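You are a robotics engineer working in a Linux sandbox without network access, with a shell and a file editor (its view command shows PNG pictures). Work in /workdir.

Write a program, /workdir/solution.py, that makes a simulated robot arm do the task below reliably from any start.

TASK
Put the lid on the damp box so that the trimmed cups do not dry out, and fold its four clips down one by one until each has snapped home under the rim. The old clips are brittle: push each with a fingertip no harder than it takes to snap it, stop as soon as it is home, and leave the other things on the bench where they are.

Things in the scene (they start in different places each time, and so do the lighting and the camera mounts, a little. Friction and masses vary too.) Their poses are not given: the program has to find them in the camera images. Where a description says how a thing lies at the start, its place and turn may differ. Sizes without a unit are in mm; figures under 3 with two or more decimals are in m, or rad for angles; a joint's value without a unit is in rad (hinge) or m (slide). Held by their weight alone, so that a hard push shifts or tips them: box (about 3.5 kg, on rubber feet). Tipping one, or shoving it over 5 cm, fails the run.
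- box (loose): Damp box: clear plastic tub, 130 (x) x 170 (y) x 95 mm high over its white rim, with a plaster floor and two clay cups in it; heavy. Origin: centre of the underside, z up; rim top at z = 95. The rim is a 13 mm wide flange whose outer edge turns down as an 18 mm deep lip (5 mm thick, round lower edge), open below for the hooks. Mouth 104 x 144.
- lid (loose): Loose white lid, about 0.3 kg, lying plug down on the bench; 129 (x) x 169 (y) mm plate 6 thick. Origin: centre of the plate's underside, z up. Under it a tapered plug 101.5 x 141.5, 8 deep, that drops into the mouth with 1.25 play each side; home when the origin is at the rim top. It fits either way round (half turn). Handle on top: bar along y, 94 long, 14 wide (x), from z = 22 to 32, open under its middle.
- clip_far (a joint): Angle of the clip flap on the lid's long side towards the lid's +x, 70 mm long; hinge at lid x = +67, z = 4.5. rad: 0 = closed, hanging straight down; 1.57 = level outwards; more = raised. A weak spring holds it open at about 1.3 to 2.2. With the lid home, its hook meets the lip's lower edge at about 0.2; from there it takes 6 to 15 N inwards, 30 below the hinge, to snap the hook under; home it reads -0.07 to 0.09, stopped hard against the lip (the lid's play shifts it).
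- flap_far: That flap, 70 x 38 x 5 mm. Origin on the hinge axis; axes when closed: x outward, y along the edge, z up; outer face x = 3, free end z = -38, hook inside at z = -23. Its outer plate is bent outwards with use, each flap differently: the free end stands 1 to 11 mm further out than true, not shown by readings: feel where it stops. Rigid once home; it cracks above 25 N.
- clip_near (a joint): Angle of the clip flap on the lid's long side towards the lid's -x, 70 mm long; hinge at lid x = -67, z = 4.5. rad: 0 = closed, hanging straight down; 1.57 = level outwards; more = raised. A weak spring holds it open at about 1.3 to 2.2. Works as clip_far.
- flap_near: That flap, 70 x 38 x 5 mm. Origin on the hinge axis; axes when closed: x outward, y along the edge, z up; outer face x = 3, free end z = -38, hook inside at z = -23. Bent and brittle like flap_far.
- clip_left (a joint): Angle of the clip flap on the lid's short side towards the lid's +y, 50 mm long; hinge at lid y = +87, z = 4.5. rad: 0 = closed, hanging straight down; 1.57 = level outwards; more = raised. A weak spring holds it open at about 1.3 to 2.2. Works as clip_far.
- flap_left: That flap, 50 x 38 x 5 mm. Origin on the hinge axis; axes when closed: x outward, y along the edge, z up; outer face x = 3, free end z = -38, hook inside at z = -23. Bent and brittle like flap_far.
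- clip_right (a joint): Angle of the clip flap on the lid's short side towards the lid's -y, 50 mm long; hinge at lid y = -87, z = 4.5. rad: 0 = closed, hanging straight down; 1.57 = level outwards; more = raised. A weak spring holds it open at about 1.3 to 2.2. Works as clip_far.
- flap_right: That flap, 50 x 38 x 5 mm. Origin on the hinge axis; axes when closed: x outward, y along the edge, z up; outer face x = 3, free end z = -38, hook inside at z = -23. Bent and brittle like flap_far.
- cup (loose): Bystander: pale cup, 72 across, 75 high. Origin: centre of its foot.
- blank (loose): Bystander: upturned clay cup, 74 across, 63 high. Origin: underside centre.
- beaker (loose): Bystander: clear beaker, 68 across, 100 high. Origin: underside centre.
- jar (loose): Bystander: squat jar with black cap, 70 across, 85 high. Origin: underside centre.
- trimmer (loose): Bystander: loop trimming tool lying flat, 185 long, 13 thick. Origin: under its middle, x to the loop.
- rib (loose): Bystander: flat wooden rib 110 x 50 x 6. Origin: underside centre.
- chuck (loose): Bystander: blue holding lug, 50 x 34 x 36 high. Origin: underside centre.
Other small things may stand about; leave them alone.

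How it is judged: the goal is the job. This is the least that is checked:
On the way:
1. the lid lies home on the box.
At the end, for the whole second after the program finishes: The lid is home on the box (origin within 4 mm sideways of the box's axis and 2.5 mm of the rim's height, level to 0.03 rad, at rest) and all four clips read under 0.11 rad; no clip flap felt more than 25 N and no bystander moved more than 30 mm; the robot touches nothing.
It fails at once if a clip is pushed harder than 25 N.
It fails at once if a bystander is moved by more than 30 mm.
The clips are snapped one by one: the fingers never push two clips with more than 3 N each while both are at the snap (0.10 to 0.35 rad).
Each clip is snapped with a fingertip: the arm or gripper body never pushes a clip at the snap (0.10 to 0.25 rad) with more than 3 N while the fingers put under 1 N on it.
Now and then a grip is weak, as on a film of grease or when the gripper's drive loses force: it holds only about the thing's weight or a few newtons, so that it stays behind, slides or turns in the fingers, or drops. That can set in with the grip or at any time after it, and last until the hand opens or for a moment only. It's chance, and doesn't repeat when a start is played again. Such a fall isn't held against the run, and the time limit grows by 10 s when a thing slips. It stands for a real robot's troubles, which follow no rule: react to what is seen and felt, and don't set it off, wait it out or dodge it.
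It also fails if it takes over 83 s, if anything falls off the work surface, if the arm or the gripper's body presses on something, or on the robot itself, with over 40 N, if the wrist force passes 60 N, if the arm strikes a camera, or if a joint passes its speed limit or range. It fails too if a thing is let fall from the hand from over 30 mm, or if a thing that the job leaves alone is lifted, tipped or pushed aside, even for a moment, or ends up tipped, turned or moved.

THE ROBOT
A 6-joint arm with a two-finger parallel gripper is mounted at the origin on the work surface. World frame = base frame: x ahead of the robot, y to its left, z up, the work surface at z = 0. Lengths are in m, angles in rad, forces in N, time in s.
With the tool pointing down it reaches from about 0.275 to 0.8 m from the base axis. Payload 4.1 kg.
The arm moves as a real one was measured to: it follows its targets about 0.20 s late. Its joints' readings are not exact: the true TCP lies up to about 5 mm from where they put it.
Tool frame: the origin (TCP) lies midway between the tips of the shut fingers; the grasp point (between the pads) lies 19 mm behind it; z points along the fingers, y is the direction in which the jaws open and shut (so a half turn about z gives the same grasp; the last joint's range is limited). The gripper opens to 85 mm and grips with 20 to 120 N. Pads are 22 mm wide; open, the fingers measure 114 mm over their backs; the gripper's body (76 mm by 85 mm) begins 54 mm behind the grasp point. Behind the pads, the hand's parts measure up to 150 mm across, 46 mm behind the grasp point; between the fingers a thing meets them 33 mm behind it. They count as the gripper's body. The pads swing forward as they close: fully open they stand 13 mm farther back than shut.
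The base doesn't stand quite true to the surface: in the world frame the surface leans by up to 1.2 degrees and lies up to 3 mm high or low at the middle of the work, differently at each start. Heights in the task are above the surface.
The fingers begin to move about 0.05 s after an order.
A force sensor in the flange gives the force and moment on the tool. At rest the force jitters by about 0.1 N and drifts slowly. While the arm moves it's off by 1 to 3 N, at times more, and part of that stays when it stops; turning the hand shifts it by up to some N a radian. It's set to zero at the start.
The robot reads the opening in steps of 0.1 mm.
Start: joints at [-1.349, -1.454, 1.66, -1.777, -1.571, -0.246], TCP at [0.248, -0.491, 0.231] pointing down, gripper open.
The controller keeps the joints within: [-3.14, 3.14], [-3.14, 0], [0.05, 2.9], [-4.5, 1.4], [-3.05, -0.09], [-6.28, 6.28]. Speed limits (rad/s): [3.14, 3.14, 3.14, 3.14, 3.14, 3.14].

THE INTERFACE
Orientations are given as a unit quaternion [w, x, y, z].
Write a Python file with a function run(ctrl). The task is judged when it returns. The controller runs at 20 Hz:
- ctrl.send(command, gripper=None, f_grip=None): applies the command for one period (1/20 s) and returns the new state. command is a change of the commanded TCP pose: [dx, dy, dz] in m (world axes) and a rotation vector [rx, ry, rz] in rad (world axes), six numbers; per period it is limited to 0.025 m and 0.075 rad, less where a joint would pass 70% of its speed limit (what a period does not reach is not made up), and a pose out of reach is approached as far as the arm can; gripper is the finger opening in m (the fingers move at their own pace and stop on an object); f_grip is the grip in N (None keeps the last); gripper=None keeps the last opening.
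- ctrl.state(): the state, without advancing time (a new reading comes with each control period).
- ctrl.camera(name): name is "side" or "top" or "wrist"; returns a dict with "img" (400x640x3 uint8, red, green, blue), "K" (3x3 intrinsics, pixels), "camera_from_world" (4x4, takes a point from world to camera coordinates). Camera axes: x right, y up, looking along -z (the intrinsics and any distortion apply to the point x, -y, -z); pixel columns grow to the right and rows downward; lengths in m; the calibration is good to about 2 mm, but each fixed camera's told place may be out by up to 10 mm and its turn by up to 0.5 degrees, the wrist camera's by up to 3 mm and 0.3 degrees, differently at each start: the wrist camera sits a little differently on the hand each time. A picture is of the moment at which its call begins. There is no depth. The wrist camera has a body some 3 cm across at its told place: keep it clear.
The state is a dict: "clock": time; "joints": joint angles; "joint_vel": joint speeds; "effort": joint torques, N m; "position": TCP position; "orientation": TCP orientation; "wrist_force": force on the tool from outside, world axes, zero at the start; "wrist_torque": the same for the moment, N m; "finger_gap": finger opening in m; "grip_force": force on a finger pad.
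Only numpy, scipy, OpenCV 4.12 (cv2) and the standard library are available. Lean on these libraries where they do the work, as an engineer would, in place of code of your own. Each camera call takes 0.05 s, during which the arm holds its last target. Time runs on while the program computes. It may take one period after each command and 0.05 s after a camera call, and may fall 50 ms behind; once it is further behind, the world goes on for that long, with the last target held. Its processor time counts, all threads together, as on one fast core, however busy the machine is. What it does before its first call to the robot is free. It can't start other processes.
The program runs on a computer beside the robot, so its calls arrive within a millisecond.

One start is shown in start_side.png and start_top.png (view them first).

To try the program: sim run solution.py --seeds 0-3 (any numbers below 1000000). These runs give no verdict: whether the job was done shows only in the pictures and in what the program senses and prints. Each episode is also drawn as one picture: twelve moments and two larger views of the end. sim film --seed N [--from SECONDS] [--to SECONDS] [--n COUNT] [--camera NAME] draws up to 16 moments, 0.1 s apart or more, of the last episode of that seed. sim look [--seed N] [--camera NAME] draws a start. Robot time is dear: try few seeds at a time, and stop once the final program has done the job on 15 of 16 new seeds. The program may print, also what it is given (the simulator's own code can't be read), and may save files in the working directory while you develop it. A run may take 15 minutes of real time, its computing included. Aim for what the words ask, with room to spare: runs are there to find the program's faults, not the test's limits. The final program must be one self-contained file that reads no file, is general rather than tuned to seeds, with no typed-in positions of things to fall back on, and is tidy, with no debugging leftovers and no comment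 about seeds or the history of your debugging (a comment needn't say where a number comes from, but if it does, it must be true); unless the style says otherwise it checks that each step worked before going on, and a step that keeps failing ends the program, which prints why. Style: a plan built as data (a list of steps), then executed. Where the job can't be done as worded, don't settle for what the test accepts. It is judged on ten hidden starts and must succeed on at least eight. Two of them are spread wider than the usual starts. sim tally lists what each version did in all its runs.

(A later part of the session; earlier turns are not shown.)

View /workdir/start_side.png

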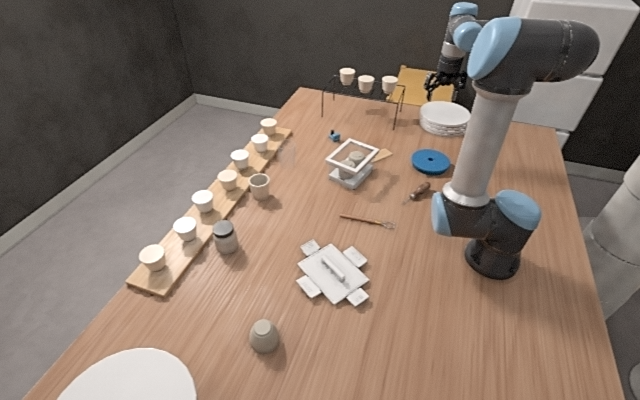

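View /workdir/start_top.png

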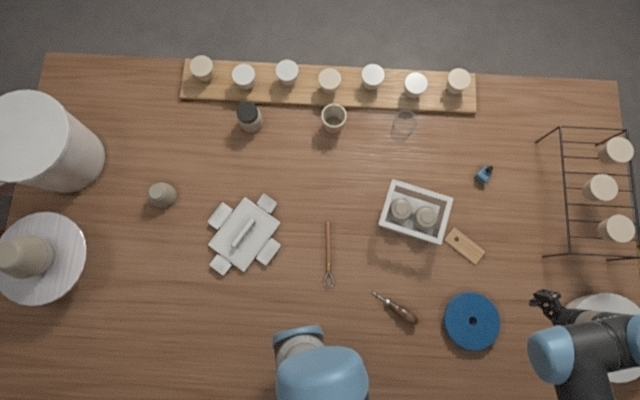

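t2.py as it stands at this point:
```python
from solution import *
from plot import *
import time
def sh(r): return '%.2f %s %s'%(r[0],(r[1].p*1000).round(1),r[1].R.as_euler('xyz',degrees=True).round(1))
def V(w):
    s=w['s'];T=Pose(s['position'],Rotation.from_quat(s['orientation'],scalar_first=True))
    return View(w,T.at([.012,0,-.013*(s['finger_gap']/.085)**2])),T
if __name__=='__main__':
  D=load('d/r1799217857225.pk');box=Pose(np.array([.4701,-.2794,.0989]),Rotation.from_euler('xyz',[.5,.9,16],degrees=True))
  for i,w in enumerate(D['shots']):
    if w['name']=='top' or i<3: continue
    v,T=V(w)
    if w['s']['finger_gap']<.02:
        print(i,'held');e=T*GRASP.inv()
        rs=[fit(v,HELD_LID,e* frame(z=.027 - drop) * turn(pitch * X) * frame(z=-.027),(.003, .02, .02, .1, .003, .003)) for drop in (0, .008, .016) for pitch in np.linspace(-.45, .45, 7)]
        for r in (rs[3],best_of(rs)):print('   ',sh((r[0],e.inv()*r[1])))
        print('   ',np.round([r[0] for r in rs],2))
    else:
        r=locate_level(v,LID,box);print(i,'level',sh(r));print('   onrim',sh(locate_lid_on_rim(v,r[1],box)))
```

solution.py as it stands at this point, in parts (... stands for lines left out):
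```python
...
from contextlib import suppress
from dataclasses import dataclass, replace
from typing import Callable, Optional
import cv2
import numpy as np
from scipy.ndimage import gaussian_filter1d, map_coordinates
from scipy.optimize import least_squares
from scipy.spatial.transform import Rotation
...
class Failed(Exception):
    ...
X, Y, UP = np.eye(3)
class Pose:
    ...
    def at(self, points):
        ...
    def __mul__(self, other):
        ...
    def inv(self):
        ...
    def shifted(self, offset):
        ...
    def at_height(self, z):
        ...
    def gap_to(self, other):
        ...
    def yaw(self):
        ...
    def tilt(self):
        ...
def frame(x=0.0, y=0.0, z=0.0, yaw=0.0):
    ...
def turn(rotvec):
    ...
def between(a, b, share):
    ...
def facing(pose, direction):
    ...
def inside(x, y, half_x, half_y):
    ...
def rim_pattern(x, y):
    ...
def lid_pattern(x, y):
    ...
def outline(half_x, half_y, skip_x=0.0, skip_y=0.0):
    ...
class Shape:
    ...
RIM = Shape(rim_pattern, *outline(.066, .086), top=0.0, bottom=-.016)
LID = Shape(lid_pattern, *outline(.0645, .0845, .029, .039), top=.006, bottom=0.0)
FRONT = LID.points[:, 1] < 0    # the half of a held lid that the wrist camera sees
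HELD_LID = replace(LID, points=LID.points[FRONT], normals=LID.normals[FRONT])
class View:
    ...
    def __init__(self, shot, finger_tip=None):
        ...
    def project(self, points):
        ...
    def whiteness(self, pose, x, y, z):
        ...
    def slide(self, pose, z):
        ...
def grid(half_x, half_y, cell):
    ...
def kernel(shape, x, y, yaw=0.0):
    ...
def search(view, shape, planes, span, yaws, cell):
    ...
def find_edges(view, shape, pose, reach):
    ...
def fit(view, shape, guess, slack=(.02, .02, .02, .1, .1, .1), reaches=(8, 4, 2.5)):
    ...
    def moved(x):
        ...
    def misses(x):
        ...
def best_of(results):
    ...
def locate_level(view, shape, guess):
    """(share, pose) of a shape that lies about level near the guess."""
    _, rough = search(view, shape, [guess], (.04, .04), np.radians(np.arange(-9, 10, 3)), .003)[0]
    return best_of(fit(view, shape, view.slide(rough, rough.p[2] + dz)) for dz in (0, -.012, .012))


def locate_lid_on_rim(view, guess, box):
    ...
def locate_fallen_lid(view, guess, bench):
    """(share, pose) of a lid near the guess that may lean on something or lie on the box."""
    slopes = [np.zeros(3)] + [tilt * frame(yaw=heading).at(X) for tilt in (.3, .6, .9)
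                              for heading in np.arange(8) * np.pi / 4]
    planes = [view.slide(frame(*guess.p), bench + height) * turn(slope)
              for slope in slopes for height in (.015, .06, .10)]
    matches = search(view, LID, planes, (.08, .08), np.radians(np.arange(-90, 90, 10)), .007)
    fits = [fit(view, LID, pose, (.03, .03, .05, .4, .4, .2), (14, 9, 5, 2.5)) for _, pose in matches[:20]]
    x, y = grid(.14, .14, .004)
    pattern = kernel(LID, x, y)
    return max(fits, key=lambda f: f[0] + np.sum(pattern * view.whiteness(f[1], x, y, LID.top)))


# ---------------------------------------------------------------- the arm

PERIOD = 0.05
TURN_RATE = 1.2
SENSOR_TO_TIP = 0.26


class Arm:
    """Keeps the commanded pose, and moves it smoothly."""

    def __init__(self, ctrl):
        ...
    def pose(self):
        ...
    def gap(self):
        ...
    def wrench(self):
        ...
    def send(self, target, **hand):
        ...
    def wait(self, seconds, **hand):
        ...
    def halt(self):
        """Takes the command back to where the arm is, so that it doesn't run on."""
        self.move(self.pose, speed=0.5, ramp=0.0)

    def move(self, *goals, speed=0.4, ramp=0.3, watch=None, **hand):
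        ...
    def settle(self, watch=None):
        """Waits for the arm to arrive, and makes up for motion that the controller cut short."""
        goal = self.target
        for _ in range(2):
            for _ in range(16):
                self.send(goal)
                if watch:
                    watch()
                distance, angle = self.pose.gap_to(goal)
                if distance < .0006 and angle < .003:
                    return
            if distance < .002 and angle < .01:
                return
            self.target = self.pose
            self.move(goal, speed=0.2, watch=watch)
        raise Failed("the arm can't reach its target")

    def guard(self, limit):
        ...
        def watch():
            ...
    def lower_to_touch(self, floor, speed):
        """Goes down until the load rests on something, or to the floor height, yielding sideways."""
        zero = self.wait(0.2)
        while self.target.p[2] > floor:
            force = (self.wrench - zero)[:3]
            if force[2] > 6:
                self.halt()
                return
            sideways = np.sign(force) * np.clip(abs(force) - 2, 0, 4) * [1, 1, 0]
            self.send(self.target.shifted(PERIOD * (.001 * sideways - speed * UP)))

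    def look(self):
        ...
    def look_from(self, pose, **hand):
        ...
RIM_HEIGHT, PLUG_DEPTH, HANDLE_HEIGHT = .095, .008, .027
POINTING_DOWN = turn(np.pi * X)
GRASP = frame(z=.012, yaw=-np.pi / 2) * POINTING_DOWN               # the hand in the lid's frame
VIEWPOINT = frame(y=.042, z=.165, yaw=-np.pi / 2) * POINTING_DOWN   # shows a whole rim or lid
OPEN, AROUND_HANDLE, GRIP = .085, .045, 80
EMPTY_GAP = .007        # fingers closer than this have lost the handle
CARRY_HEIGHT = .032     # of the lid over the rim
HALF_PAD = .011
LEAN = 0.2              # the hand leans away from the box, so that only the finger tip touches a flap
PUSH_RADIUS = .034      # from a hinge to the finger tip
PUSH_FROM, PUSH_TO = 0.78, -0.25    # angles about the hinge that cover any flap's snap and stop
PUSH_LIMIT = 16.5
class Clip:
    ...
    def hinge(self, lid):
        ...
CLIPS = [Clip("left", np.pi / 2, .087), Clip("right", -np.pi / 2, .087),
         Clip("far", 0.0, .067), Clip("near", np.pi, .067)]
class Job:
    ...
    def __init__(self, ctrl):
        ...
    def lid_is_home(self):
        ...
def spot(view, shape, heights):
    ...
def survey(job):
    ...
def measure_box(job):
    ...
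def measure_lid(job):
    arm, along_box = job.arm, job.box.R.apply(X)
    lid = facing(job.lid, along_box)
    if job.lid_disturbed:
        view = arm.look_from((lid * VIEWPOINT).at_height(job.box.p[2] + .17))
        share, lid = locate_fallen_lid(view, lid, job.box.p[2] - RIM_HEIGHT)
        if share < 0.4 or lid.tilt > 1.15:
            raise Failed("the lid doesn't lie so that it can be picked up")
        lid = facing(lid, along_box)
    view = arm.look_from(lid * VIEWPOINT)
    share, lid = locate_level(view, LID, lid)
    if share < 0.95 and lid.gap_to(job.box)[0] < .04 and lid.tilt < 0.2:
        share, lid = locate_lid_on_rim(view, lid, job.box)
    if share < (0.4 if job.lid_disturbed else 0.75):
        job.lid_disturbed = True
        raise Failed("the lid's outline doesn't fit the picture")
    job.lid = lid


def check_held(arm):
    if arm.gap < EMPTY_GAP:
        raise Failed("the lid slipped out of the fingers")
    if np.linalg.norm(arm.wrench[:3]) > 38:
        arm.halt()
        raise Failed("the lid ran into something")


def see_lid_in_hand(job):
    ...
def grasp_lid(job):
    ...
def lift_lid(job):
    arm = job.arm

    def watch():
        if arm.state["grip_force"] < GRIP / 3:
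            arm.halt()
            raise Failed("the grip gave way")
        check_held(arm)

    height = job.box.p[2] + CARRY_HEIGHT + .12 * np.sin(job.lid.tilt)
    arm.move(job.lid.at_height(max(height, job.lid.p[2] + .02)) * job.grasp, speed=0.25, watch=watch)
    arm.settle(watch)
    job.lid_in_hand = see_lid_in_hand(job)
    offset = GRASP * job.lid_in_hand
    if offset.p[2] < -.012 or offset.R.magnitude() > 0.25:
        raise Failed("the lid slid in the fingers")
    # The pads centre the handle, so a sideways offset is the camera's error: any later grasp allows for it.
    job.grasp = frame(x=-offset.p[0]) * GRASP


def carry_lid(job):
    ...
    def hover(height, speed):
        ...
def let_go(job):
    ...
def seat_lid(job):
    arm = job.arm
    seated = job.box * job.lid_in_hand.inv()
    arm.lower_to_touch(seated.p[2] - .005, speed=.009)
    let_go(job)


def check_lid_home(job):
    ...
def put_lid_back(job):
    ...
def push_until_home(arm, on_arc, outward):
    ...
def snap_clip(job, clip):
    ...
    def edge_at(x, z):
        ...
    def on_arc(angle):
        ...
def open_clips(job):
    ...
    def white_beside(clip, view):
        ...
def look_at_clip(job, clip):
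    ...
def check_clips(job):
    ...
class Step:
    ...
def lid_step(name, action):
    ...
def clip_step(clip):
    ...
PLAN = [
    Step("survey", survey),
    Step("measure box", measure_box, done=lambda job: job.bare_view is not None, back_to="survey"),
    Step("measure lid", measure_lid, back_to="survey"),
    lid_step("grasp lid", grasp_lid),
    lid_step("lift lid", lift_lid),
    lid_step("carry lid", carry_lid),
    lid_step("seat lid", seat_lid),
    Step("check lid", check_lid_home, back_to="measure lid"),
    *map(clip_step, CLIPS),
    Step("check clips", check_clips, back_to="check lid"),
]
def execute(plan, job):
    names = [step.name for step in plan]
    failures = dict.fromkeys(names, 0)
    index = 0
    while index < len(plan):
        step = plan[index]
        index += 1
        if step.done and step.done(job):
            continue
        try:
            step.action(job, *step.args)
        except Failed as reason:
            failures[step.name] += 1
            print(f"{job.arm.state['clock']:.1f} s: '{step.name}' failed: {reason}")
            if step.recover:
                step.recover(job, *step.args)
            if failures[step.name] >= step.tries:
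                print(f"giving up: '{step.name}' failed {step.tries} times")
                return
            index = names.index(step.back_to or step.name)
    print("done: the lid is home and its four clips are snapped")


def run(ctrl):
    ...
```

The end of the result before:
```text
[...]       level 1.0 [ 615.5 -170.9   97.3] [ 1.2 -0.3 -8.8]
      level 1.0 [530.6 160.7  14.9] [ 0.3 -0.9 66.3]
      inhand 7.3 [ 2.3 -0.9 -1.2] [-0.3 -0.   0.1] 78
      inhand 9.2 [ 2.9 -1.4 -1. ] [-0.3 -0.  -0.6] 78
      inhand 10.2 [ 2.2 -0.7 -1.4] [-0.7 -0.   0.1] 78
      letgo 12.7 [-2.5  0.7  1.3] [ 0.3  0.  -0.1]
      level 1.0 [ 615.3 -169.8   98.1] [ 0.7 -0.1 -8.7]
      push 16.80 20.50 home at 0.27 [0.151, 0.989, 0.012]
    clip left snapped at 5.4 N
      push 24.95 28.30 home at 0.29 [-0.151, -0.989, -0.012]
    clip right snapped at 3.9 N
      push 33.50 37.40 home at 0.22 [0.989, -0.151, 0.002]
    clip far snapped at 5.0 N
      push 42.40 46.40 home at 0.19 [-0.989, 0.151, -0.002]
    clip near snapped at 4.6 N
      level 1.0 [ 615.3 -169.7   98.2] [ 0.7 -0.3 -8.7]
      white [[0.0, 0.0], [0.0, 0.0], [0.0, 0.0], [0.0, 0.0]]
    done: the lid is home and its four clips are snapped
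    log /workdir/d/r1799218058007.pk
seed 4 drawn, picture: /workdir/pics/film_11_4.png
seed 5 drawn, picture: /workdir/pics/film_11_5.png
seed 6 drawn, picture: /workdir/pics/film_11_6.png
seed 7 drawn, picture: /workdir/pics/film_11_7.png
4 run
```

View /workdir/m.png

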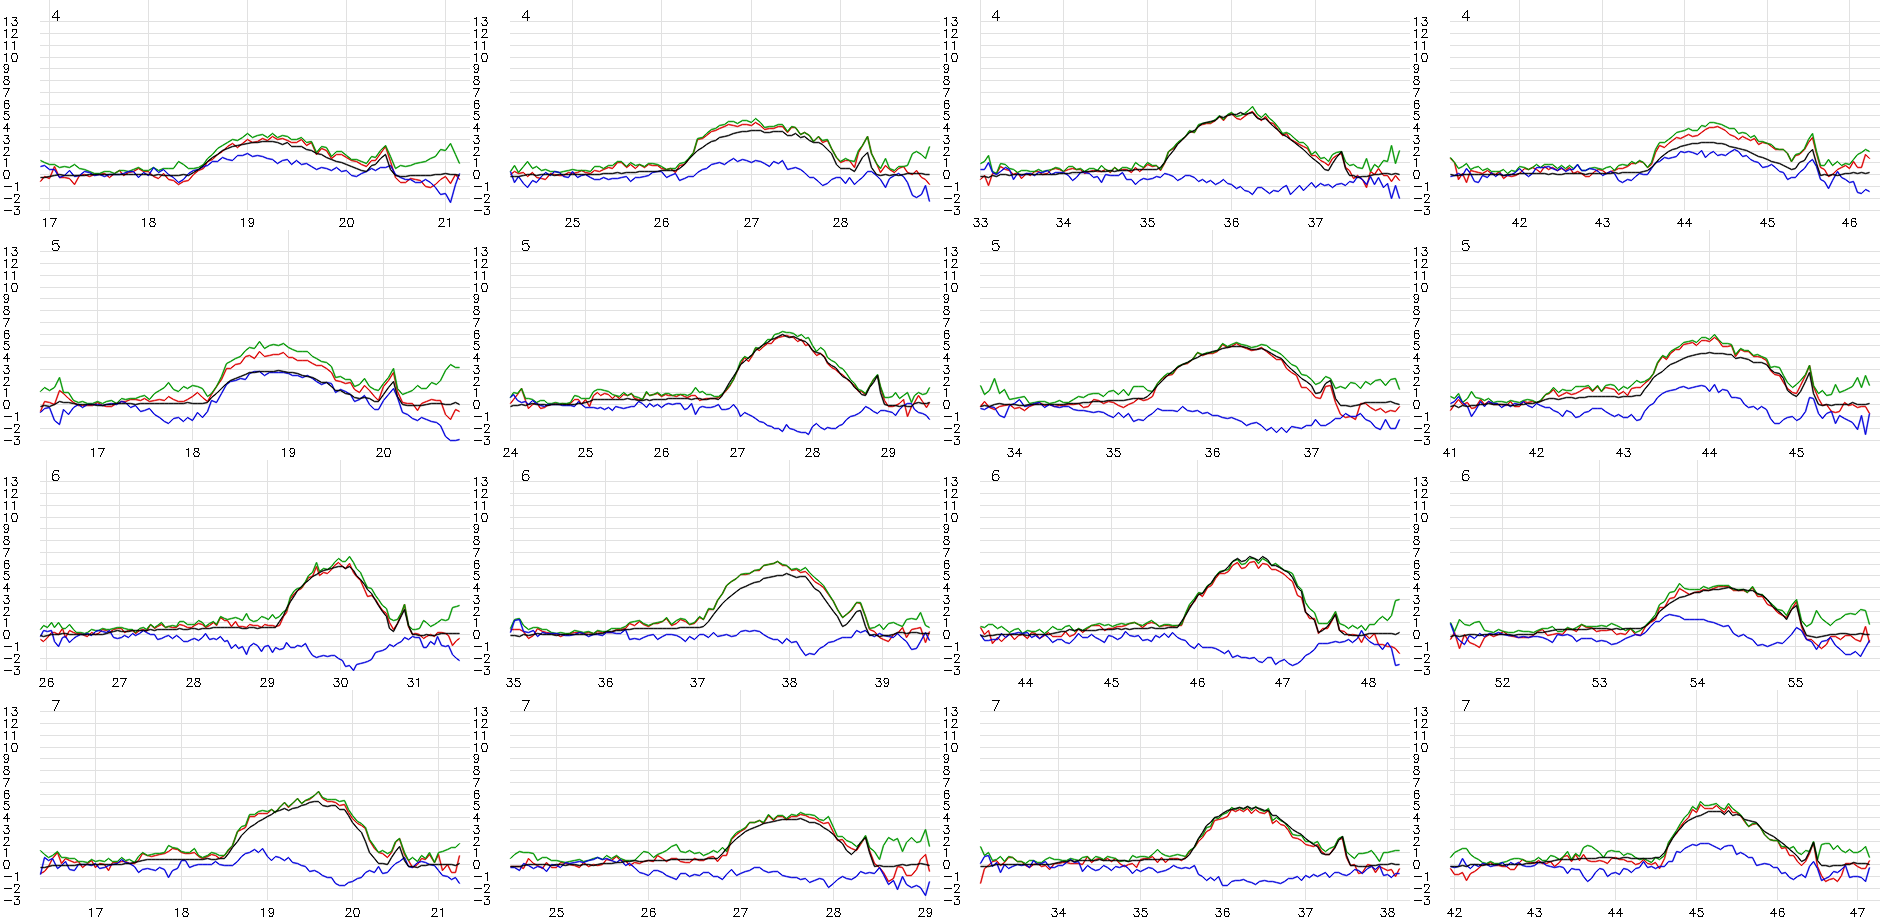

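```bash
cd /workdir; python3 - <<'E'
from t2 import *
for f in re.findall(r'log (\S+)',open('o2.txt').read()):
    D=load(f);t=arr(D,'clock');F=arr(D,'wrist_force');n=np.linalg.norm(np.diff(F,axis=0),axis=1)
    i=np.argsort(-n)[:3];print(f,[(round(t[k],2),(F[k+1]-F[k]).round(1)) for k in i])
    W=[w for w in D['shots'] if w['name']=='wrist'];v0,T0=V(W[0]);v,T=V(W[-4]);lid=locate_level(v,LID,T*VIEWPOINT.inv())[1];x,y=grid(.002,.018,.001)
    print([[round(float(w.whiteness(c.hinge(lid)*frame(.019),x,y,.002).mean()),2) for w in (v,v0)] for c in CLIPS])
E
cat > inj.py <<'E'
_cl=carry_lid;_used=[]
def _carry(job):
    if _used: return _cl(job)
    _used.append(1);c=job.arm.ctrl;send=c.send;n=[0]
    def s(cmd,**k):
        d=np.hypot(*(job.arm.pose.p-job.box.p)[:2])
        if n[0] or d<DROP:
            n[0]+=1;k['gripper']=.02 if n[0]<5 else 0.0
            if n[0]==5:c.send=send
        return send(cmd,**k)
    c.send=s;return _cl(job)
PLAN=[replace(p,action=_carry) if p.name=='carry lid' else p for p in PLAN if 'clip' not in p.name]
E
for a in "2 0.22" "3 0.15" "5 0.11"; do set -- $a; (cat solution.py trace.py; echo DROP=$2; cat inj.py wrap.py) > drop$1.py; sim run drop$1.py --seeds $1 | tee od$1.txt; done; sim tally
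```

```text
/workdir/d/r1799218061882.pk [(np.float64(12.4), array([ 4.8,  1.5, -8.4])), (np.float64(6.95), array([ 1.8, -1.1, -7.2])), (np.float64(12.25), array([-2.9, -1.7,  6.5]))]
seed 2: ran (28.1 s, 0.5 s of it while the program computed)
  peaks (forces smoothed over 0.04 s; joint_speed as a share of its limit): {'wrist_N': 17.88, 'joint_speed': 0.63}
  printed:
      spot 0.78 [470. 165.  95.] [  0.   0. -12.]
      spot 0.97 [ 540. -225.    8.] [ 0.  0. 36.]
      level 1.0 [459.4 166.1  98.2] [  1.    0.  -13.7]
      level 1.0 [ 530.6 -226.2    6.9] [ 0.6 -0.3 34.3]
      inhand 7.8 [ 0.9 -0.3 -1. ] [ 0.4 -0.   0. ] 78
    9.1 s: 'carry lid' failed: the lid slipped out of the fingers
      letgo 9.9 [ 3.2 -8.8 33.2] [-0.4  0.   1.2]
      spot 0.78 [500.  35.   8.] [  0.   0. -90.]
      fallen 1.0 [484.7  28.   61.3] [42.3 -1.6 -1.3]
      level 0.97 [483.9  30.1  64. ] [41.1 -2.  -1.6]
      inhand 20.9 [ 0.6  0.1 -1.7] [0. 0. 0.] 78
      inhand 22.2 [ 0.5 -0.6 -0.7] [0.9 0.  0. ] 78
      inhand 23.1 [ 0.4 -0.6 -0.7] [0.8 0.  0.1] 78
      letgo 25.8 [-0.7 -0.2  0.9] [ 0.  0. -0.]
      level 1.0 [458.6 165.1  99.6] [  0.3  -0.  -13.7]
    done: the lid is home and its four clips are snapped
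    log /workdir/d/r1799218129665.pk
seed 2 drawn, picture: /workdir/pics/film_12_2.png
1 run
seed 3: ran (27.27 s, 1.57 s of it while the program computed)
  peaks (forces smoothed over 0.04 s; joint_speed as a share of its limit): {'wrist_N': 8.48, 'joint_speed': 0.58}
  printed:
      spot 0.83 [ 540. -210.   95.] [0. 0. 0.]
      spot 0.98 [480. 220.   8.] [  0.   0. -84.]
      level 1.0 [ 540.8 -204.8   94.6] [ 0.3 -1.3  3.3]
      level 1.0 [477.5 223.6   9.1] [  1.3   0.3 -85.2]
      inhand 7.3 [ 1.   1.5 -1.6] [-0.2 -0.   0. ] 78
    8.9 s: 'carry lid' failed: the lid slipped out of the fingers
      letgo 9.8 [-1.  -1.5 33.6] [ 0.2  0.  -0. ]
      spot 0.81 [ 555. -130.    8.] [ 0.  0. 78.]
      fallen 0.47 [ 538.8 -128.3  104.2] [-17.7  36.5  64.8]
      level 0.34 [ 535.  -136.3   98.1] [-21.8  28.4  68.9]
    15.0 s: 'measure lid' failed: the lid's outline doesn't fit the picture
      spot 0.81 [ 555. -130.    8.] [ 0.  0. 78.]
      fallen 0.44 [ 538.7 -128.2  104.2] [-17.7  36.4  64.8]
      level 0.33 [ 537.6 -130.8  103. ] [-22.8  23.4  68.3]
    20.4 s: 'measure lid' failed: the lid's outline doesn't fit the picture
      spot 0.81 [ 555. -130.    8.] [ 0.  0. 78.]
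      fallen 0.46 [ 538.7 -128.2  104.3] [-17.8  36.4  64.7]
      level 0.36 [ 538.5 -133.   102.9] [-19.7  25.6  68.5]
    25.9 s: 'measure lid' failed: the lid's outline doesn't fit the picture
    giving up: 'measure lid' failed 3 times
    log /workdir/d/r1799218169196.pk
seed 3 drawn, picture: /workdir/pics/film_13_3.png
1 run
seed 5: ran (23.92 s, 0.62 s of it while the program computed)
  peaks (forces smoothed over 0.04 s; joint_speed as a share of its limit): {'wrist_N': 15.15, 'joint_speed': 0.44}
  printed:
      spot 0.82 [ 460. -130.   95.] [ 0.  0. -6.]
      spot 0.95 [545. 295.   8.] [0. 0. 6.]
      level 1.0 [ 461.5 -130.7   92.4] [ 1.1  0.1 -7. ]
      level 1.0 [543.4 295.9  14. ] [ 1.1 -0.1  9.8]
      inhand 7.3 [ 0.4  0.1 -1.8] [-0.4 -0.  -0. ] 78
    8.8 s: 'carry lid' failed: the lid slipped out of the fingers
      letgo 9.7 [-0.4 -0.1 33.8] [0.4 0.  0. ]
      spot 0.88 [470. -85.  95.] [ 0.  0. -6.]
      fallen 0.92 [472.4 -83.2 101.7] [ 1.3  0.2 -4.2]
      level 0.92 [472.4 -83.1 101.6] [ 1.3  0.3 -4.2]
      inhand 17.4 [ 0.6 -0.3 -0.4] [-0.1 -0.  -0. ] 78
      inhand 18.2 [ 0.9 -0.5 -0.3] [ 0.  -0.  -0.3] 78
      inhand 19.1 [ 0.6 -0.4 -0.1] [ 0.1 -0.  -0. ] 78
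      letgo 21.6 [-0.7  0.2  0.7] [0.1 0.  0. ]
      level 1.0 [ 461.1 -130.8   94. ] [ 1.1  0.5 -7. ]
    done: the lid is home and its four clips are snapped
    log /workdir/d/r1799218205767.pk
seed 5 drawn, picture: /workdir/pics/film_14_5.png
1 run
version 1, grab.py: 2 runs, on seeds 0-1; peak wrist force 0 N, highest fall 0 mm, largest shift of a thing to be left alone 0 mm
version 2, e1.py: 1 runs, on seeds 0; peak wrist force 5 N, highest fall 0 mm, largest shift of a thing to be left alone 0 mm
version 3, dev.py: 1 runs, on seeds 0; peak wrist force 22 N, highest fall 0 mm, largest shift of a thing to be left alone 0 mm
version 4, dev.py: 3 runs, on seeds 1-3; peak wrist force 44 N, highest fall 1 mm, largest shift of a thing to be left alone 0 mm
version 5, dev.py: 4 runs, on seeds 4-7; peak wrist force 19 N, highest fall 0 mm, largest shift of a thing to be left alone 0 mm
version 6, drop2.py: 1 runs, on seeds 2; peak wrist force 18 N, highest fall 16 mm, largest shift of a thing to be left alone 0 mm
version 7, drop3.py: 1 runs, on seeds 3; peak wrist force 8 N, highest fall 8 mm, largest shift of a thing to be left alone 0 mm
version 8, drop5.py: 1 runs, on seeds 5; peak wrist force 15 N, highest fall 9 mm, largest shift of a thing to be left alone 0 mm
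The program as it stands hasn't run.
Traceback (most recent call last):
  File "<stdin>", line 5, in <module>
TypeError: grid() takes 2 positional arguments but 3 were given
```

```bash
cd /workdir; sed -i 's/\bgrid(/tile(/g' plot.py; python3 - <<'E'
from t2 import *
for f in re.findall(r'log (\S+)',open('o2.txt').read()):
    D=load(f);t=arr(D,'clock');F=arr(D,'wrist_force');n=np.linalg.norm(np.diff(F,axis=0),axis=1)
    i=np.argsort(-n)[:3];print(f,[(round(t[k],2),(F[k+1]-F[k]).round(1)) for k in i])
    W=[w for w in D['shots'] if w['name']=='wrist'];v0,T0=V(W[0]);v,T=V(W[-4]);lid=locate_level(v,LID,T*VIEWPOINT.inv())[1];x,y=grid(.002,.018,.001)
    print([[round(float(w.whiteness(c.hinge(lid)*frame(.019),x,y,.002).mean()),2) for w in (v,v0)] for c in CLIPS])
S=[]
for k in '235':
    D=load(re.search(r'log (\S+)',open('od%s.txt'%k).read())[1]);S+=D['shots'][4:7]
shots(dict(shots=S))
E
sim film --seed 3 --from 8.4 --to 10 --n 12 --camera side
```

View /workdir/m.png

```text
/workdir/d/r1799218061882.pk [(np.float64(12.4), array([ 4.8,  1.5, -8.4])), (np.float64(6.95), array([ 1.8, -1.1, -7.2])), (np.float64(12.25), array([-2.9, -1.7,  6.5]))]
[[1.0, 0.28], [1.0, 0.0], [1.0, 0.0], [1.0, 0.0]]
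/workdir/d/r1799218055736.pk [(np.float64(11.9), array([  8.1,  -4.8, -16.8])), (np.float64(11.75), array([-4.6,  2.4, 11.6])), (np.float64(11.8), array([-3.8,  2.1,  8.3]))]
[[1.0, 0.0], [1.0, 0.0], [1.0, 0.0], [1.0, 0.0]]
/workdir/d/r1799218077368.pk [(np.float64(21.42), array([  7.7,  -0.6, -12.9])), (np.float64(21.32), array([-5.4,  0.1,  8.9])), (np.float64(21.27), array([-2.3, -0. ,  8.1]))]
[[1.0, 0.0], [1.0, 0.0], [1.0, 0.0], [1.0, 0.0]]
/workdir/d/r1799218058007.pk [(np.float64(6.2), array([ 2.7,  1.3, -7.6])), (np.float64(11.85), array([ 4.2, -1. , -6.6])), (np.float64(11.75), array([-3.3,  1.1,  4.9]))]
[[1.0, 0.0], [1.0, 0.0], [1.0, 0.0], [1.0, 0.0]]
picture: /workdir/pics/part_0_3.png
```

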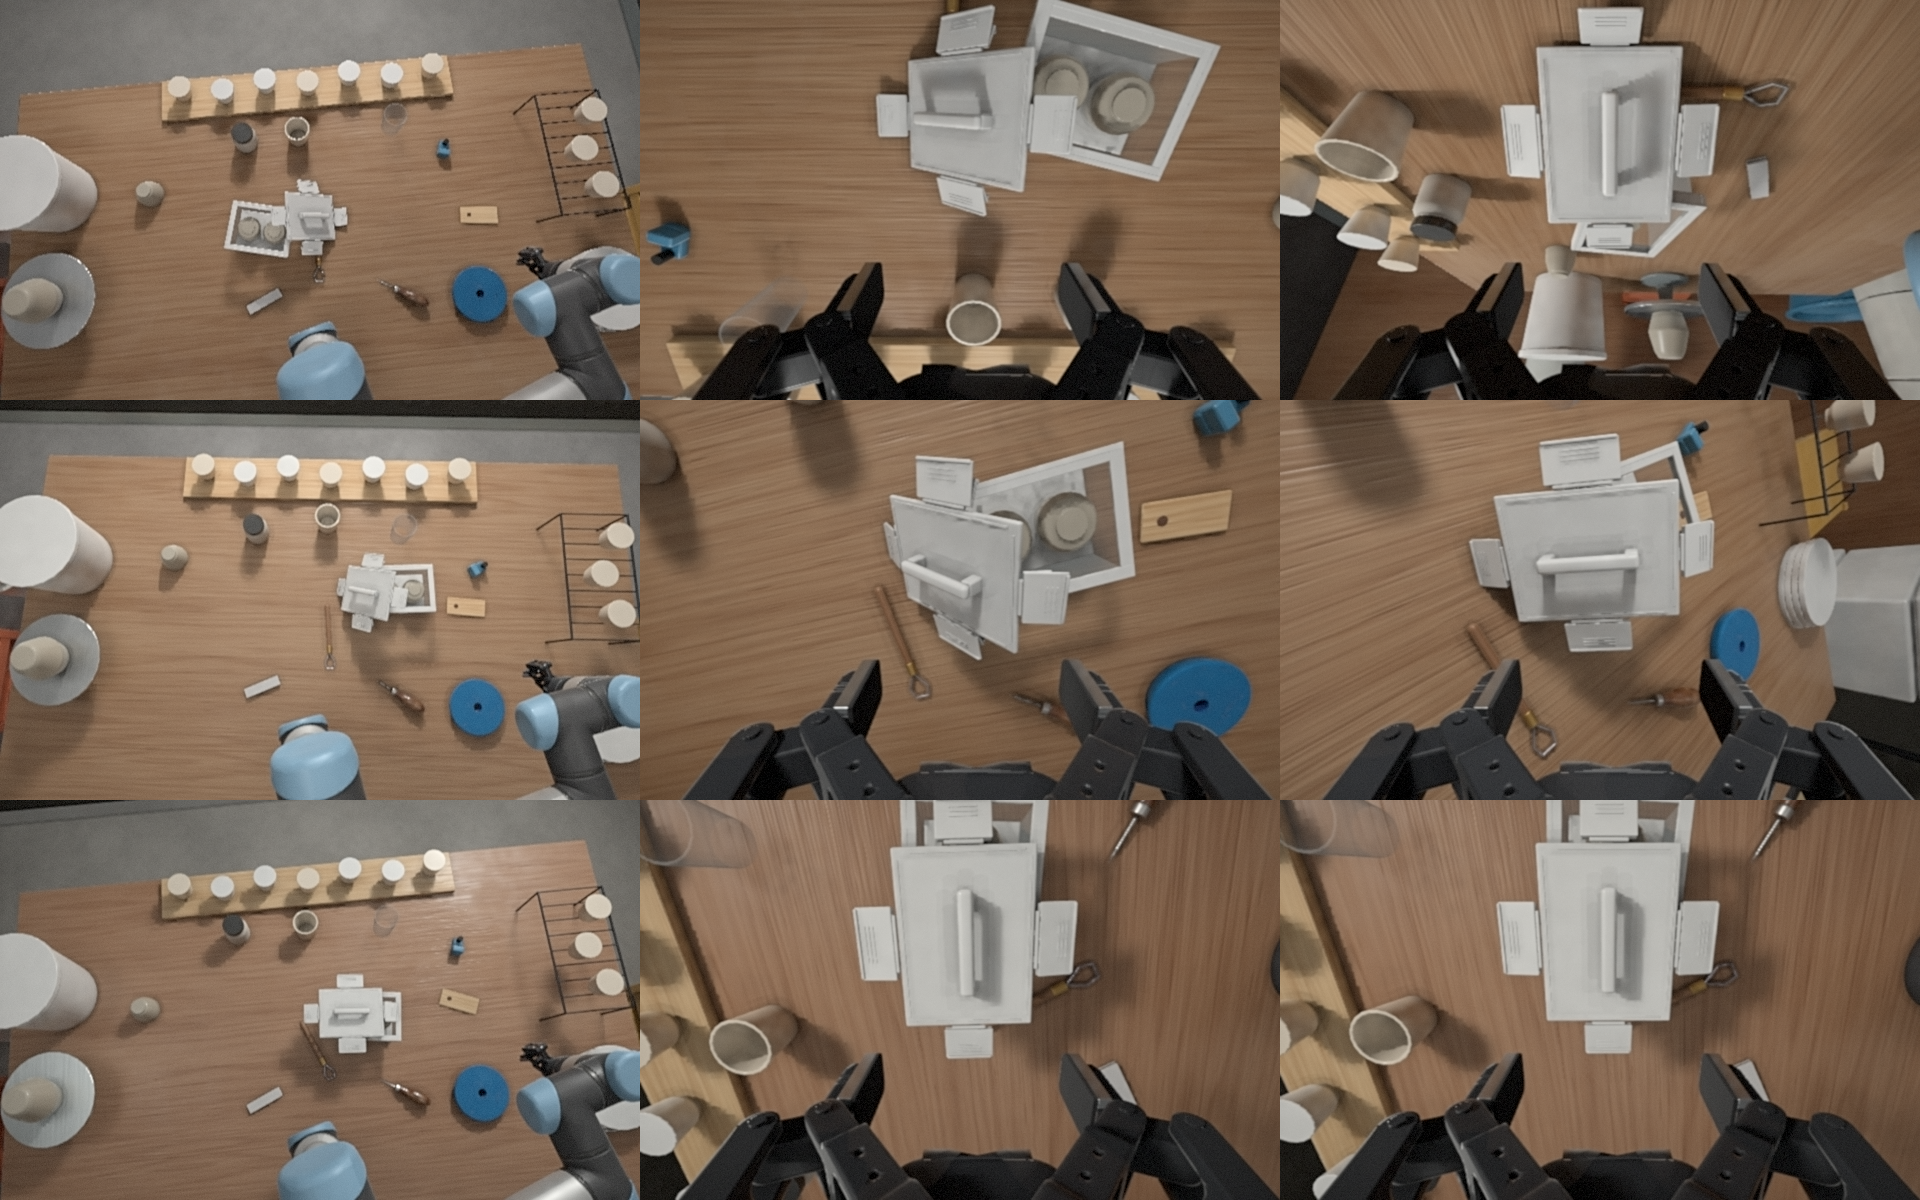

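```bash
cd /workdir; python3 - <<'E'
s=open('solution.py').read()
def repf(start,end,new):
    global s
    i=s.index(start);j=s.index(end,i);s=s[:i]+new+s[j:]
repf("    planes = [view.slide(frame(*guess.p), bench","# -------",'''    planes = [view.slide(frame(*guess.p), bench + height) * turn(slope)
              for slope in slopes for height in (.015, .05, .08, .11)]
    x, y = grid(.14, .14, .004)
    pattern = kernel(LID, x, y)

    def refine(pose):
        return fit(view, LID, pose, (.03, .03, .05, .4, .4, .2), (14, 9, 5, 2.5))

    def merit(result):
        share, pose = result
        return share + np.sum(pattern * view.whiteness(pose, x, y, LID.top))

    # A foreshortened lid looks much like one a quarter turn round, so each range of turns gets its chance.
    matches = [match for yaws in np.radians(np.arange(-90, 90, 10)).reshape(3, -1)
               for match in search(view, LID, planes, (.07, .07), yaws, .007)[:10]]
    fits = sorted((refine(pose) for _, pose in matches), key=merit)
    return max(fits[-1:] + [refine(pose) for _, pose in fits[-6:]], key=merit)


''')
s=s.replace("seated.p[2] - .005, speed=.009","seated.p[2] - .004, speed=.006").replace("if force[2] > 6:","if force[2] > 5:")
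open('solution.py','w').write(s)
E
cat > t3.py <<'E'
from t2 import *
import sys
ims=[]
for k in sys.argv[1:]:
    txt=open('od%s.txt'%k).read();D=load(re.search(r'log (\S+)',txt)[1]);S=D['shots']
    bz=locate_level(V(S[1])[0],RIM,spot(View(S[0]),RIM,[.095])[1])[1].p[2]
    for i in range(1,len(S)-1):
        if S[i]['name']=='top':
            g=spot(View(S[i]),LID,[.008,.0475,.095])[1];v,T=V(S[i+1]);t=time.time()
            r=locate_fallen_lid(v,g,bz-.095);print(k,i,sh(r),round(time.time()-t,2))
            im=S[i+1]['img'][...,::-1].copy()
            for u in v.project(r[1].at(LID.points+.006*UP)):cv2.circle(im,tuple(u.round().astype(int)),1,(0,0,255))
            ims.append(im)
cv2.imwrite('m.png',tile(ims,3))
E
python3 t3.py 2 3 5
```

View /workdir/m.png

```text
2 4 1.00 [484.7  28.   61.4] [42.3 -1.5 -1.2] 1.26
3 4 0.90 [ 527.4 -107.3   91.5] [-44.6 -13.2  -8.4] 1.25
3 7 0.94 [ 527.4 -107.2   91.6] [-44.7 -13.2  -8.4] 1.33
3 10 0.94 [ 527.4 -107.2   91.3] [-44.6 -13.2  -8.4] 1.31
5 4 0.92 [472.4 -83.2 101.6] [ 1.2  0.3 -4.2] 1.79
```

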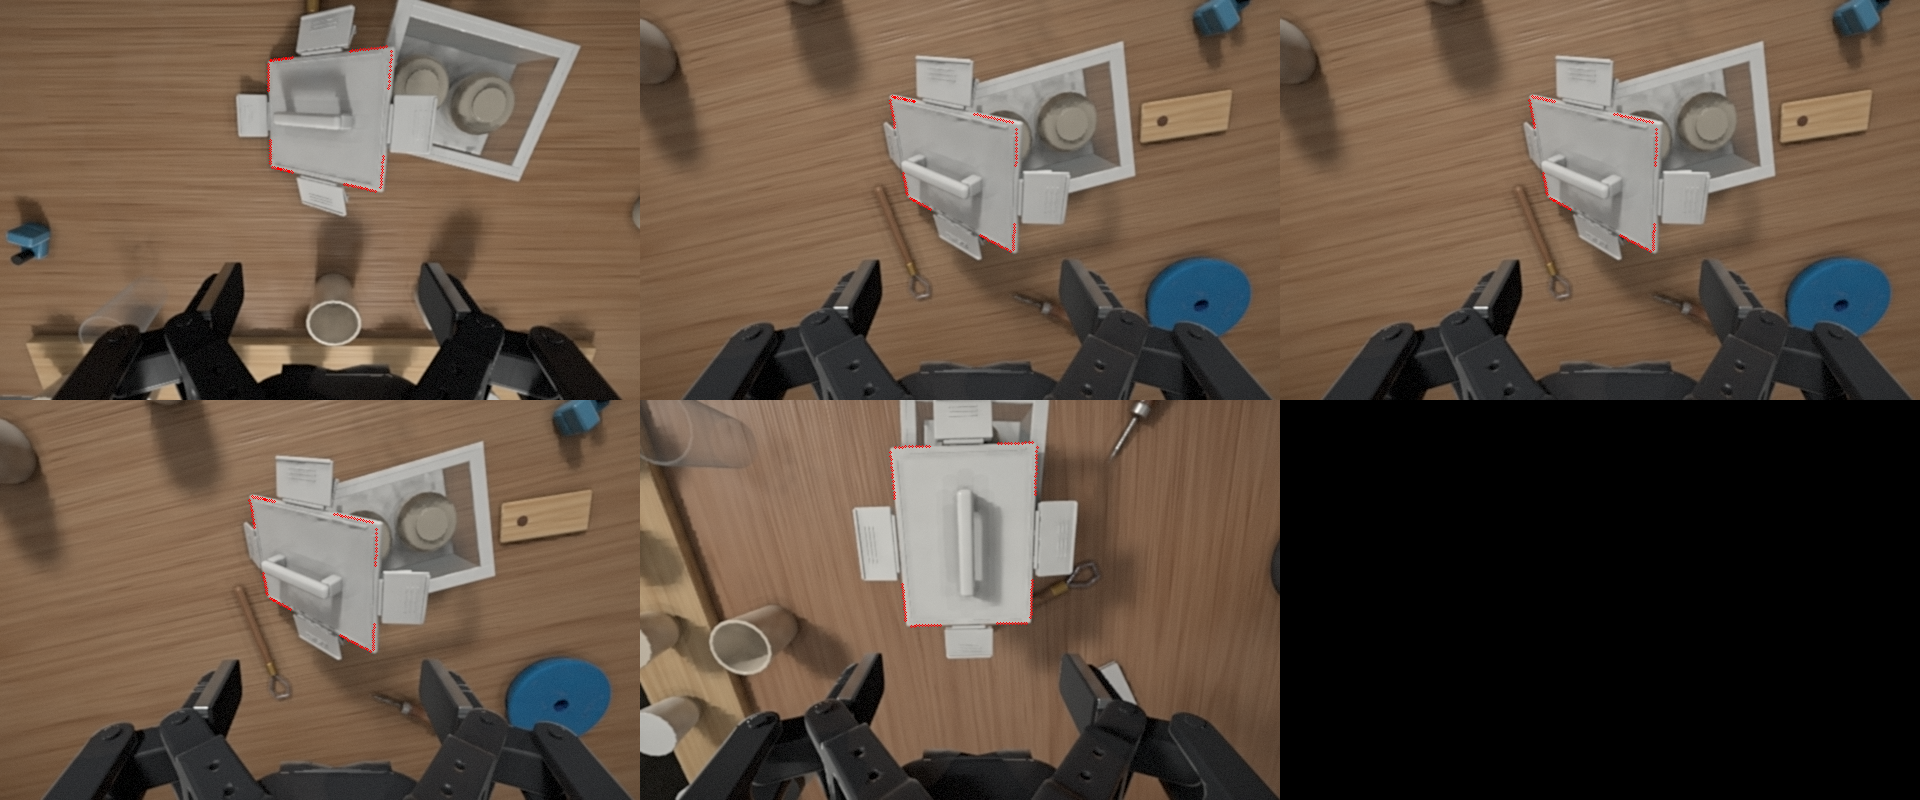

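```bash
cd /workdir; python3 - <<'E'
s=open('solution.py').read()
def rep(a,b):
    global s
    assert s.count(a)==1,a
    s=s.replace(a,b)
rep("speed=0.5, ramp=0.0","speed=0.4, ramp=0.0")
rep("distance < .002 and angle < .01","distance < .001 and angle < .006")
rep('''        share, lid = locate_fallen_lid(view, lid, job.box.p[2] - RIM_HEIGHT)
        if share < 0.4 or lid.tilt > 1.15:
            raise Failed("the lid doesn't lie so that it can be picked up")
        lid = facing(lid, along_box)
''','''        share, found = locate_level(view, LID, lid)
        if share < 0.95:
            share, found = locate_fallen_lid(view, lid, job.box.p[2] - RIM_HEIGHT)
        if share < 0.4 or found.tilt > 1.15:
            raise Failed("the lid doesn't lie so that it can be picked up")
        lid = facing(found, along_box)
''')
rep('''EMPTY_GAP:
        raise Failed("the lid slipped''','''EMPTY_GAP:
        arm.halt()
        raise Failed("the lid slipped''')
rep("offset.p[2] < -.012 or offset.R.magnitude() > 0.25","offset.p[2] < -.007 or offset.R.magnitude() > 0.2")
rep('''                step.recover(job, *step.args)
''','''                try:
                    step.recover(job, *step.args)
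                except Failed as trouble:
                    print(f"giving up: no recovery from '{step.name}': {trouble}")
                    return
''')
rep('''"""(share, pose) of a shape that lies about level near the guess."""''','''"""(share, pose) of a shape that lies near the guess and about in its plane."""''')
s=s.replace("locate_level","locate_near")
open('solution.py','w').write(s)
E
sed -i 's/locate_level/locate_near/g' trace.py t2.py t3.py
for a in "3 0.15" "7 0.28" "0 0.19"; do set -- $a; (cat solution.py trace.py; echo DROP=$2; cat inj.py wrap.py) > drop$1.py; sim run drop$1.py --seeds $1 | tee od$1.txt; done; sim tally | tail -4
```

```text
seed 3: ran (37.99 s, 1.84 s of it while the program computed)
  peaks (forces smoothed over 0.04 s; joint_speed as a share of its limit): {'wrist_N': 8.48, 'joint_speed': 0.58}
  printed:
      spot 0.83 [ 540. -210.   95.] [0. 0. 0.]
      spot 0.98 [480. 220.   8.] [  0.   0. -84.]
      level 1.0 [ 540.8 -204.8   94.6] [ 0.3 -1.3  3.3]
      level 1.0 [477.5 223.6   9.1] [  1.3   0.3 -85.2]
      inhand 7.3 [ 1.   1.5 -1.6] [-0.2 -0.   0. ] 78
    9.1 s: 'carry lid' failed: the lid slipped out of the fingers
      letgo 9.9 [-1.8 12.9 33.7] [ 0.2  0.  -3.2]
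      spot 0.8 [ 555. -125.    8.] [ 0.  0. 78.]
      level 0.13 [ 523.4 -109.     8.1] [-4.8  0.3 88.1]
      fallen 0.95 [ 526.7 -106.1   90.1] [-42.8 -15.7 -11.7]
      level 0.83 [ 528.6 -109.3   93.2] [-41.9 -15.  -12.2]
      inhand 20.1 [ 2.5  0.3 -3.6] [-0.8 -0.  -0. ] 78
      inhand 21.5 [ 2.1 -0.5 -0.6] [-0.9 -0.  -0.8] 78
      inhand 22.7 [ 1.1  0.3 -0.6] [-0.9  0.   0.1] 78
      letgo 25.0 [-2.2  0.3  5.9] [ 0.8 -0.   0.8]
      level 0.89 [ 539.9 -204.9   99.7] [ 2.7 -4.1  3.7]
    26.0 s: 'check lid' failed: the lid isn't home on the box
      level 0.86 [ 540.4 -205.3  100.3] [ 3.8 -2.7  3.5]
      fallen 0.86 [ 540.4 -205.3  100.3] [ 3.9 -2.7  3.5]
      level 0.86 [ 540.4 -205.4  100.3] [ 3.8 -2.7  3.5]
      inhand 31.1 [ 2.1 -1.  -1.9] [ 2.5  0.  -0. ] 78
      inhand 31.6 [ 2.  -1.  -1.9] [ 2.6 -0.  -0. ] 78
      inhand 32.5 [ 2.  -1.3 -2.1] [2.4 0.  0. ] 78
      letgo 35.6 [-2.1  1.2  2.1] [-2.5 -0.   0. ]
      level 1.0 [ 540.5 -204.8   96.5] [ 0.2 -1.   3.3]
    done: the lid is home and its four clips are snapped
    log /workdir/d/r1799218324178.pk
seed 3 drawn, picture: /workdir/pics/film_15_3.png
1 run
seed 7: ran (42.4 s, 0.05 s of it while the program computed)
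  peaks (forces smoothed over 0.04 s; joint_speed as a share of its limit): {'wrist_N': 9.37, 'joint_speed': 0.4}
  printed:
      spot 0.77 [ 615. -175.   95.] [  0.   0. -12.]
      spot 0.97 [530. 155.   8.] [ 0.  0. 66.]
      level 1.0 [ 615.5 -170.9   97.3] [ 1.2 -0.3 -8.8]
      level 1.0 [530.6 160.7  14.9] [ 0.3 -0.9 66.3]
      inhand 7.3 [ 2.3 -0.9 -1.2] [-0.3 -0.   0.1] 78
    8.5 s: 'carry lid' failed: the lid slipped out of the fingers
      letgo 9.4 [-50.8 117.8  31.1] [ 0.2  0.1 28. ]
      spot 0.91 [565.  25.   8.] [ 0.  0. 36.]
      level 1.0 [569.4  27.5  13.8] [ 0.7 -0.6 34.7]
      level 1.0 [570.   27.1  13.2] [ 0.7 -0.8 34.8]
      inhand 18.1 [ 4.5  0.4 -1.1] [ 2.2 -0.   0.2] 79
      inhand 19.6 [ 3.9  0.9 -1.6] [ 1.6 -0.   0.6] 79
      inhand 20.5 [ 4.1  0.9 -1.3] [ 1.9 -0.   0.4] 79
      letgo 22.4 [-4.4 -0.4  8.9] [-2.2 -0.  -0.2]
      level 1.0 [ 614.7 -169.6  101.8] [ 0.5  2.6 -8.7]
    23.4 s: 'check lid' failed: the lid isn't home on the box
      level 0.95 [ 614.8 -169.6  102. ] [ 0.4  2.9 -8.6]
      level 0.97 [ 614.8 -169.5  102.1] [ 0.4  3.  -8.6]
      inhand 27.2 [ 3.1 -1.7 -1.7] [ 0.8  0.  -0.6] 78
      inhand 27.8 [ 3.2 -1.7 -1.5] [ 0.9 -0.  -0.7] 78
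      inhand 28.6 [ 2.4 -1.1 -1.7] [ 0.7 -0.  -0. ] 78
      letgo 30.9 [-3.1  1.5  7.5] [-0.8  0.   0.6]
      level 0.99 [ 615.2 -169.7  100.9] [ 3.3 -0.2 -8.2]
    31.9 s: 'check lid' failed: the lid isn't home on the box
      level 1.0 [ 615.2 -169.7  100.8] [ 3.1 -0.3 -8.2]
      level 1.0 [ 615.3 -169.8  100.9] [ 3.2 -0.1 -8.2]
      inhand 35.6 [ 2.4 -0.8 -0.6] [-0.1  0.   0.1] 78
      inhand 36.0 [ 3.  -1.4 -0.7] [-0.2 -0.  -0.5] 78
      inhand 37.0 [ 2.4 -1.  -0.6] [-0.  0.  0.] 78
      letgo 40.0 [-2.6  0.6  0.7] [ 0.1  0.  -0. ]
      level 1.0 [ 615.1 -170.2   98.3] [ 0.8 -0.5 -8.8]
    done: the lid is home and its four clips are snapped
    log /workdir/d/r1799218390884.pk
seed 7 drawn, picture: /workdir/pics/film_16_7.png
1 run
seed 0: ran (39.18 s, 0.92 s of it while the program computed)
  peaks (forces smoothed over 0.04 s; joint_speed as a share of its limit): {'wrist_N': 11.28, 'joint_speed': 0.6}
  printed:
      spot 0.78 [520. 180.  95.] [  0.   0. -18.]
      spot 0.99 [ 490. -145.    8.] [  0.   0. -66.]
      level 1.0 [511.3 179.  102.7] [  0.9   0.  -16.1]
      level 1.0 [ 485.2 -146.7   12.5] [  0.6   0.5 -65.7]
    7.0 s: 'lift lid' failed: the grip gave way
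      letgo 8.9 [  65.2 -321.5  -87.8] [  0.1  -0.1 -49.6]
      spot 0.99 [ 490. -145.    8.] [  0.   0. -66.]
      level 1.0 [ 485.3 -147.3   13. ] [  0.4   0.3 -65.6]
      level 1.0 [ 485.3 -147.4   12.4] [  0.6   0.4 -65.6]
      inhand 17.8 [-0.1  1.1 -1.2] [-0.2  0.   0.2] 78
    19.0 s: 'carry lid' failed: the lid slipped out of the fingers
      letgo 19.9 [  5.4 -23.3  33.7] [ 0.2 -0.  -3.7]
      spot 0.71 [510.   80.   47.5] [ 0.  0. 72.]
      level 0.19 [496.2  80.   65.7] [ -1.  -16.1  80.6]
      fallen 0.97 [498.5  59.3  74.4] [ 39.2  20.6 -30.2]
      level 0.97 [502.7  57.8  77.5] [ 38.5  19.4 -30.9]
      inhand 31.4 [-0.1  0.4 -0.9] [-0.   0.   0.1] 78
      inhand 32.8 [-0.4 -0.5 -0.6] [0.5 0.  0.4] 78
      inhand 33.6 [-0.3 -0.6 -0.5] [0.6 0.  0.4] 78
      letgo 36.8 [-0.  -0.2  0.8] [ 0.1  0.  -0.1]
      level 1.0 [511.5 177.7 103.6] [  0.7   0.  -16.1]
    done: the lid is home and its four clips are snapped
    log /workdir/d/r1799218503739.pk
seed 0 drawn, picture: /workdir/pics/film_17_0.png
1 run
version 9, drop3.py: 1 runs, on seeds 3; peak wrist force 8 N, highest fall 8 mm, largest shift of a thing to be left alone 0 mm
version 10, drop7.py: 1 runs, on seeds 7; peak wrist force 9 N, highest fall 98 mm, largest shift of a thing to be left alone 0 mm
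version 11, drop0.py: 1 runs, on seeds 0; peak wrist force 11 N, highest fall 15 mm, largest shift of a thing to be left alone 0 mm
The program as it stands hasn't run.
```

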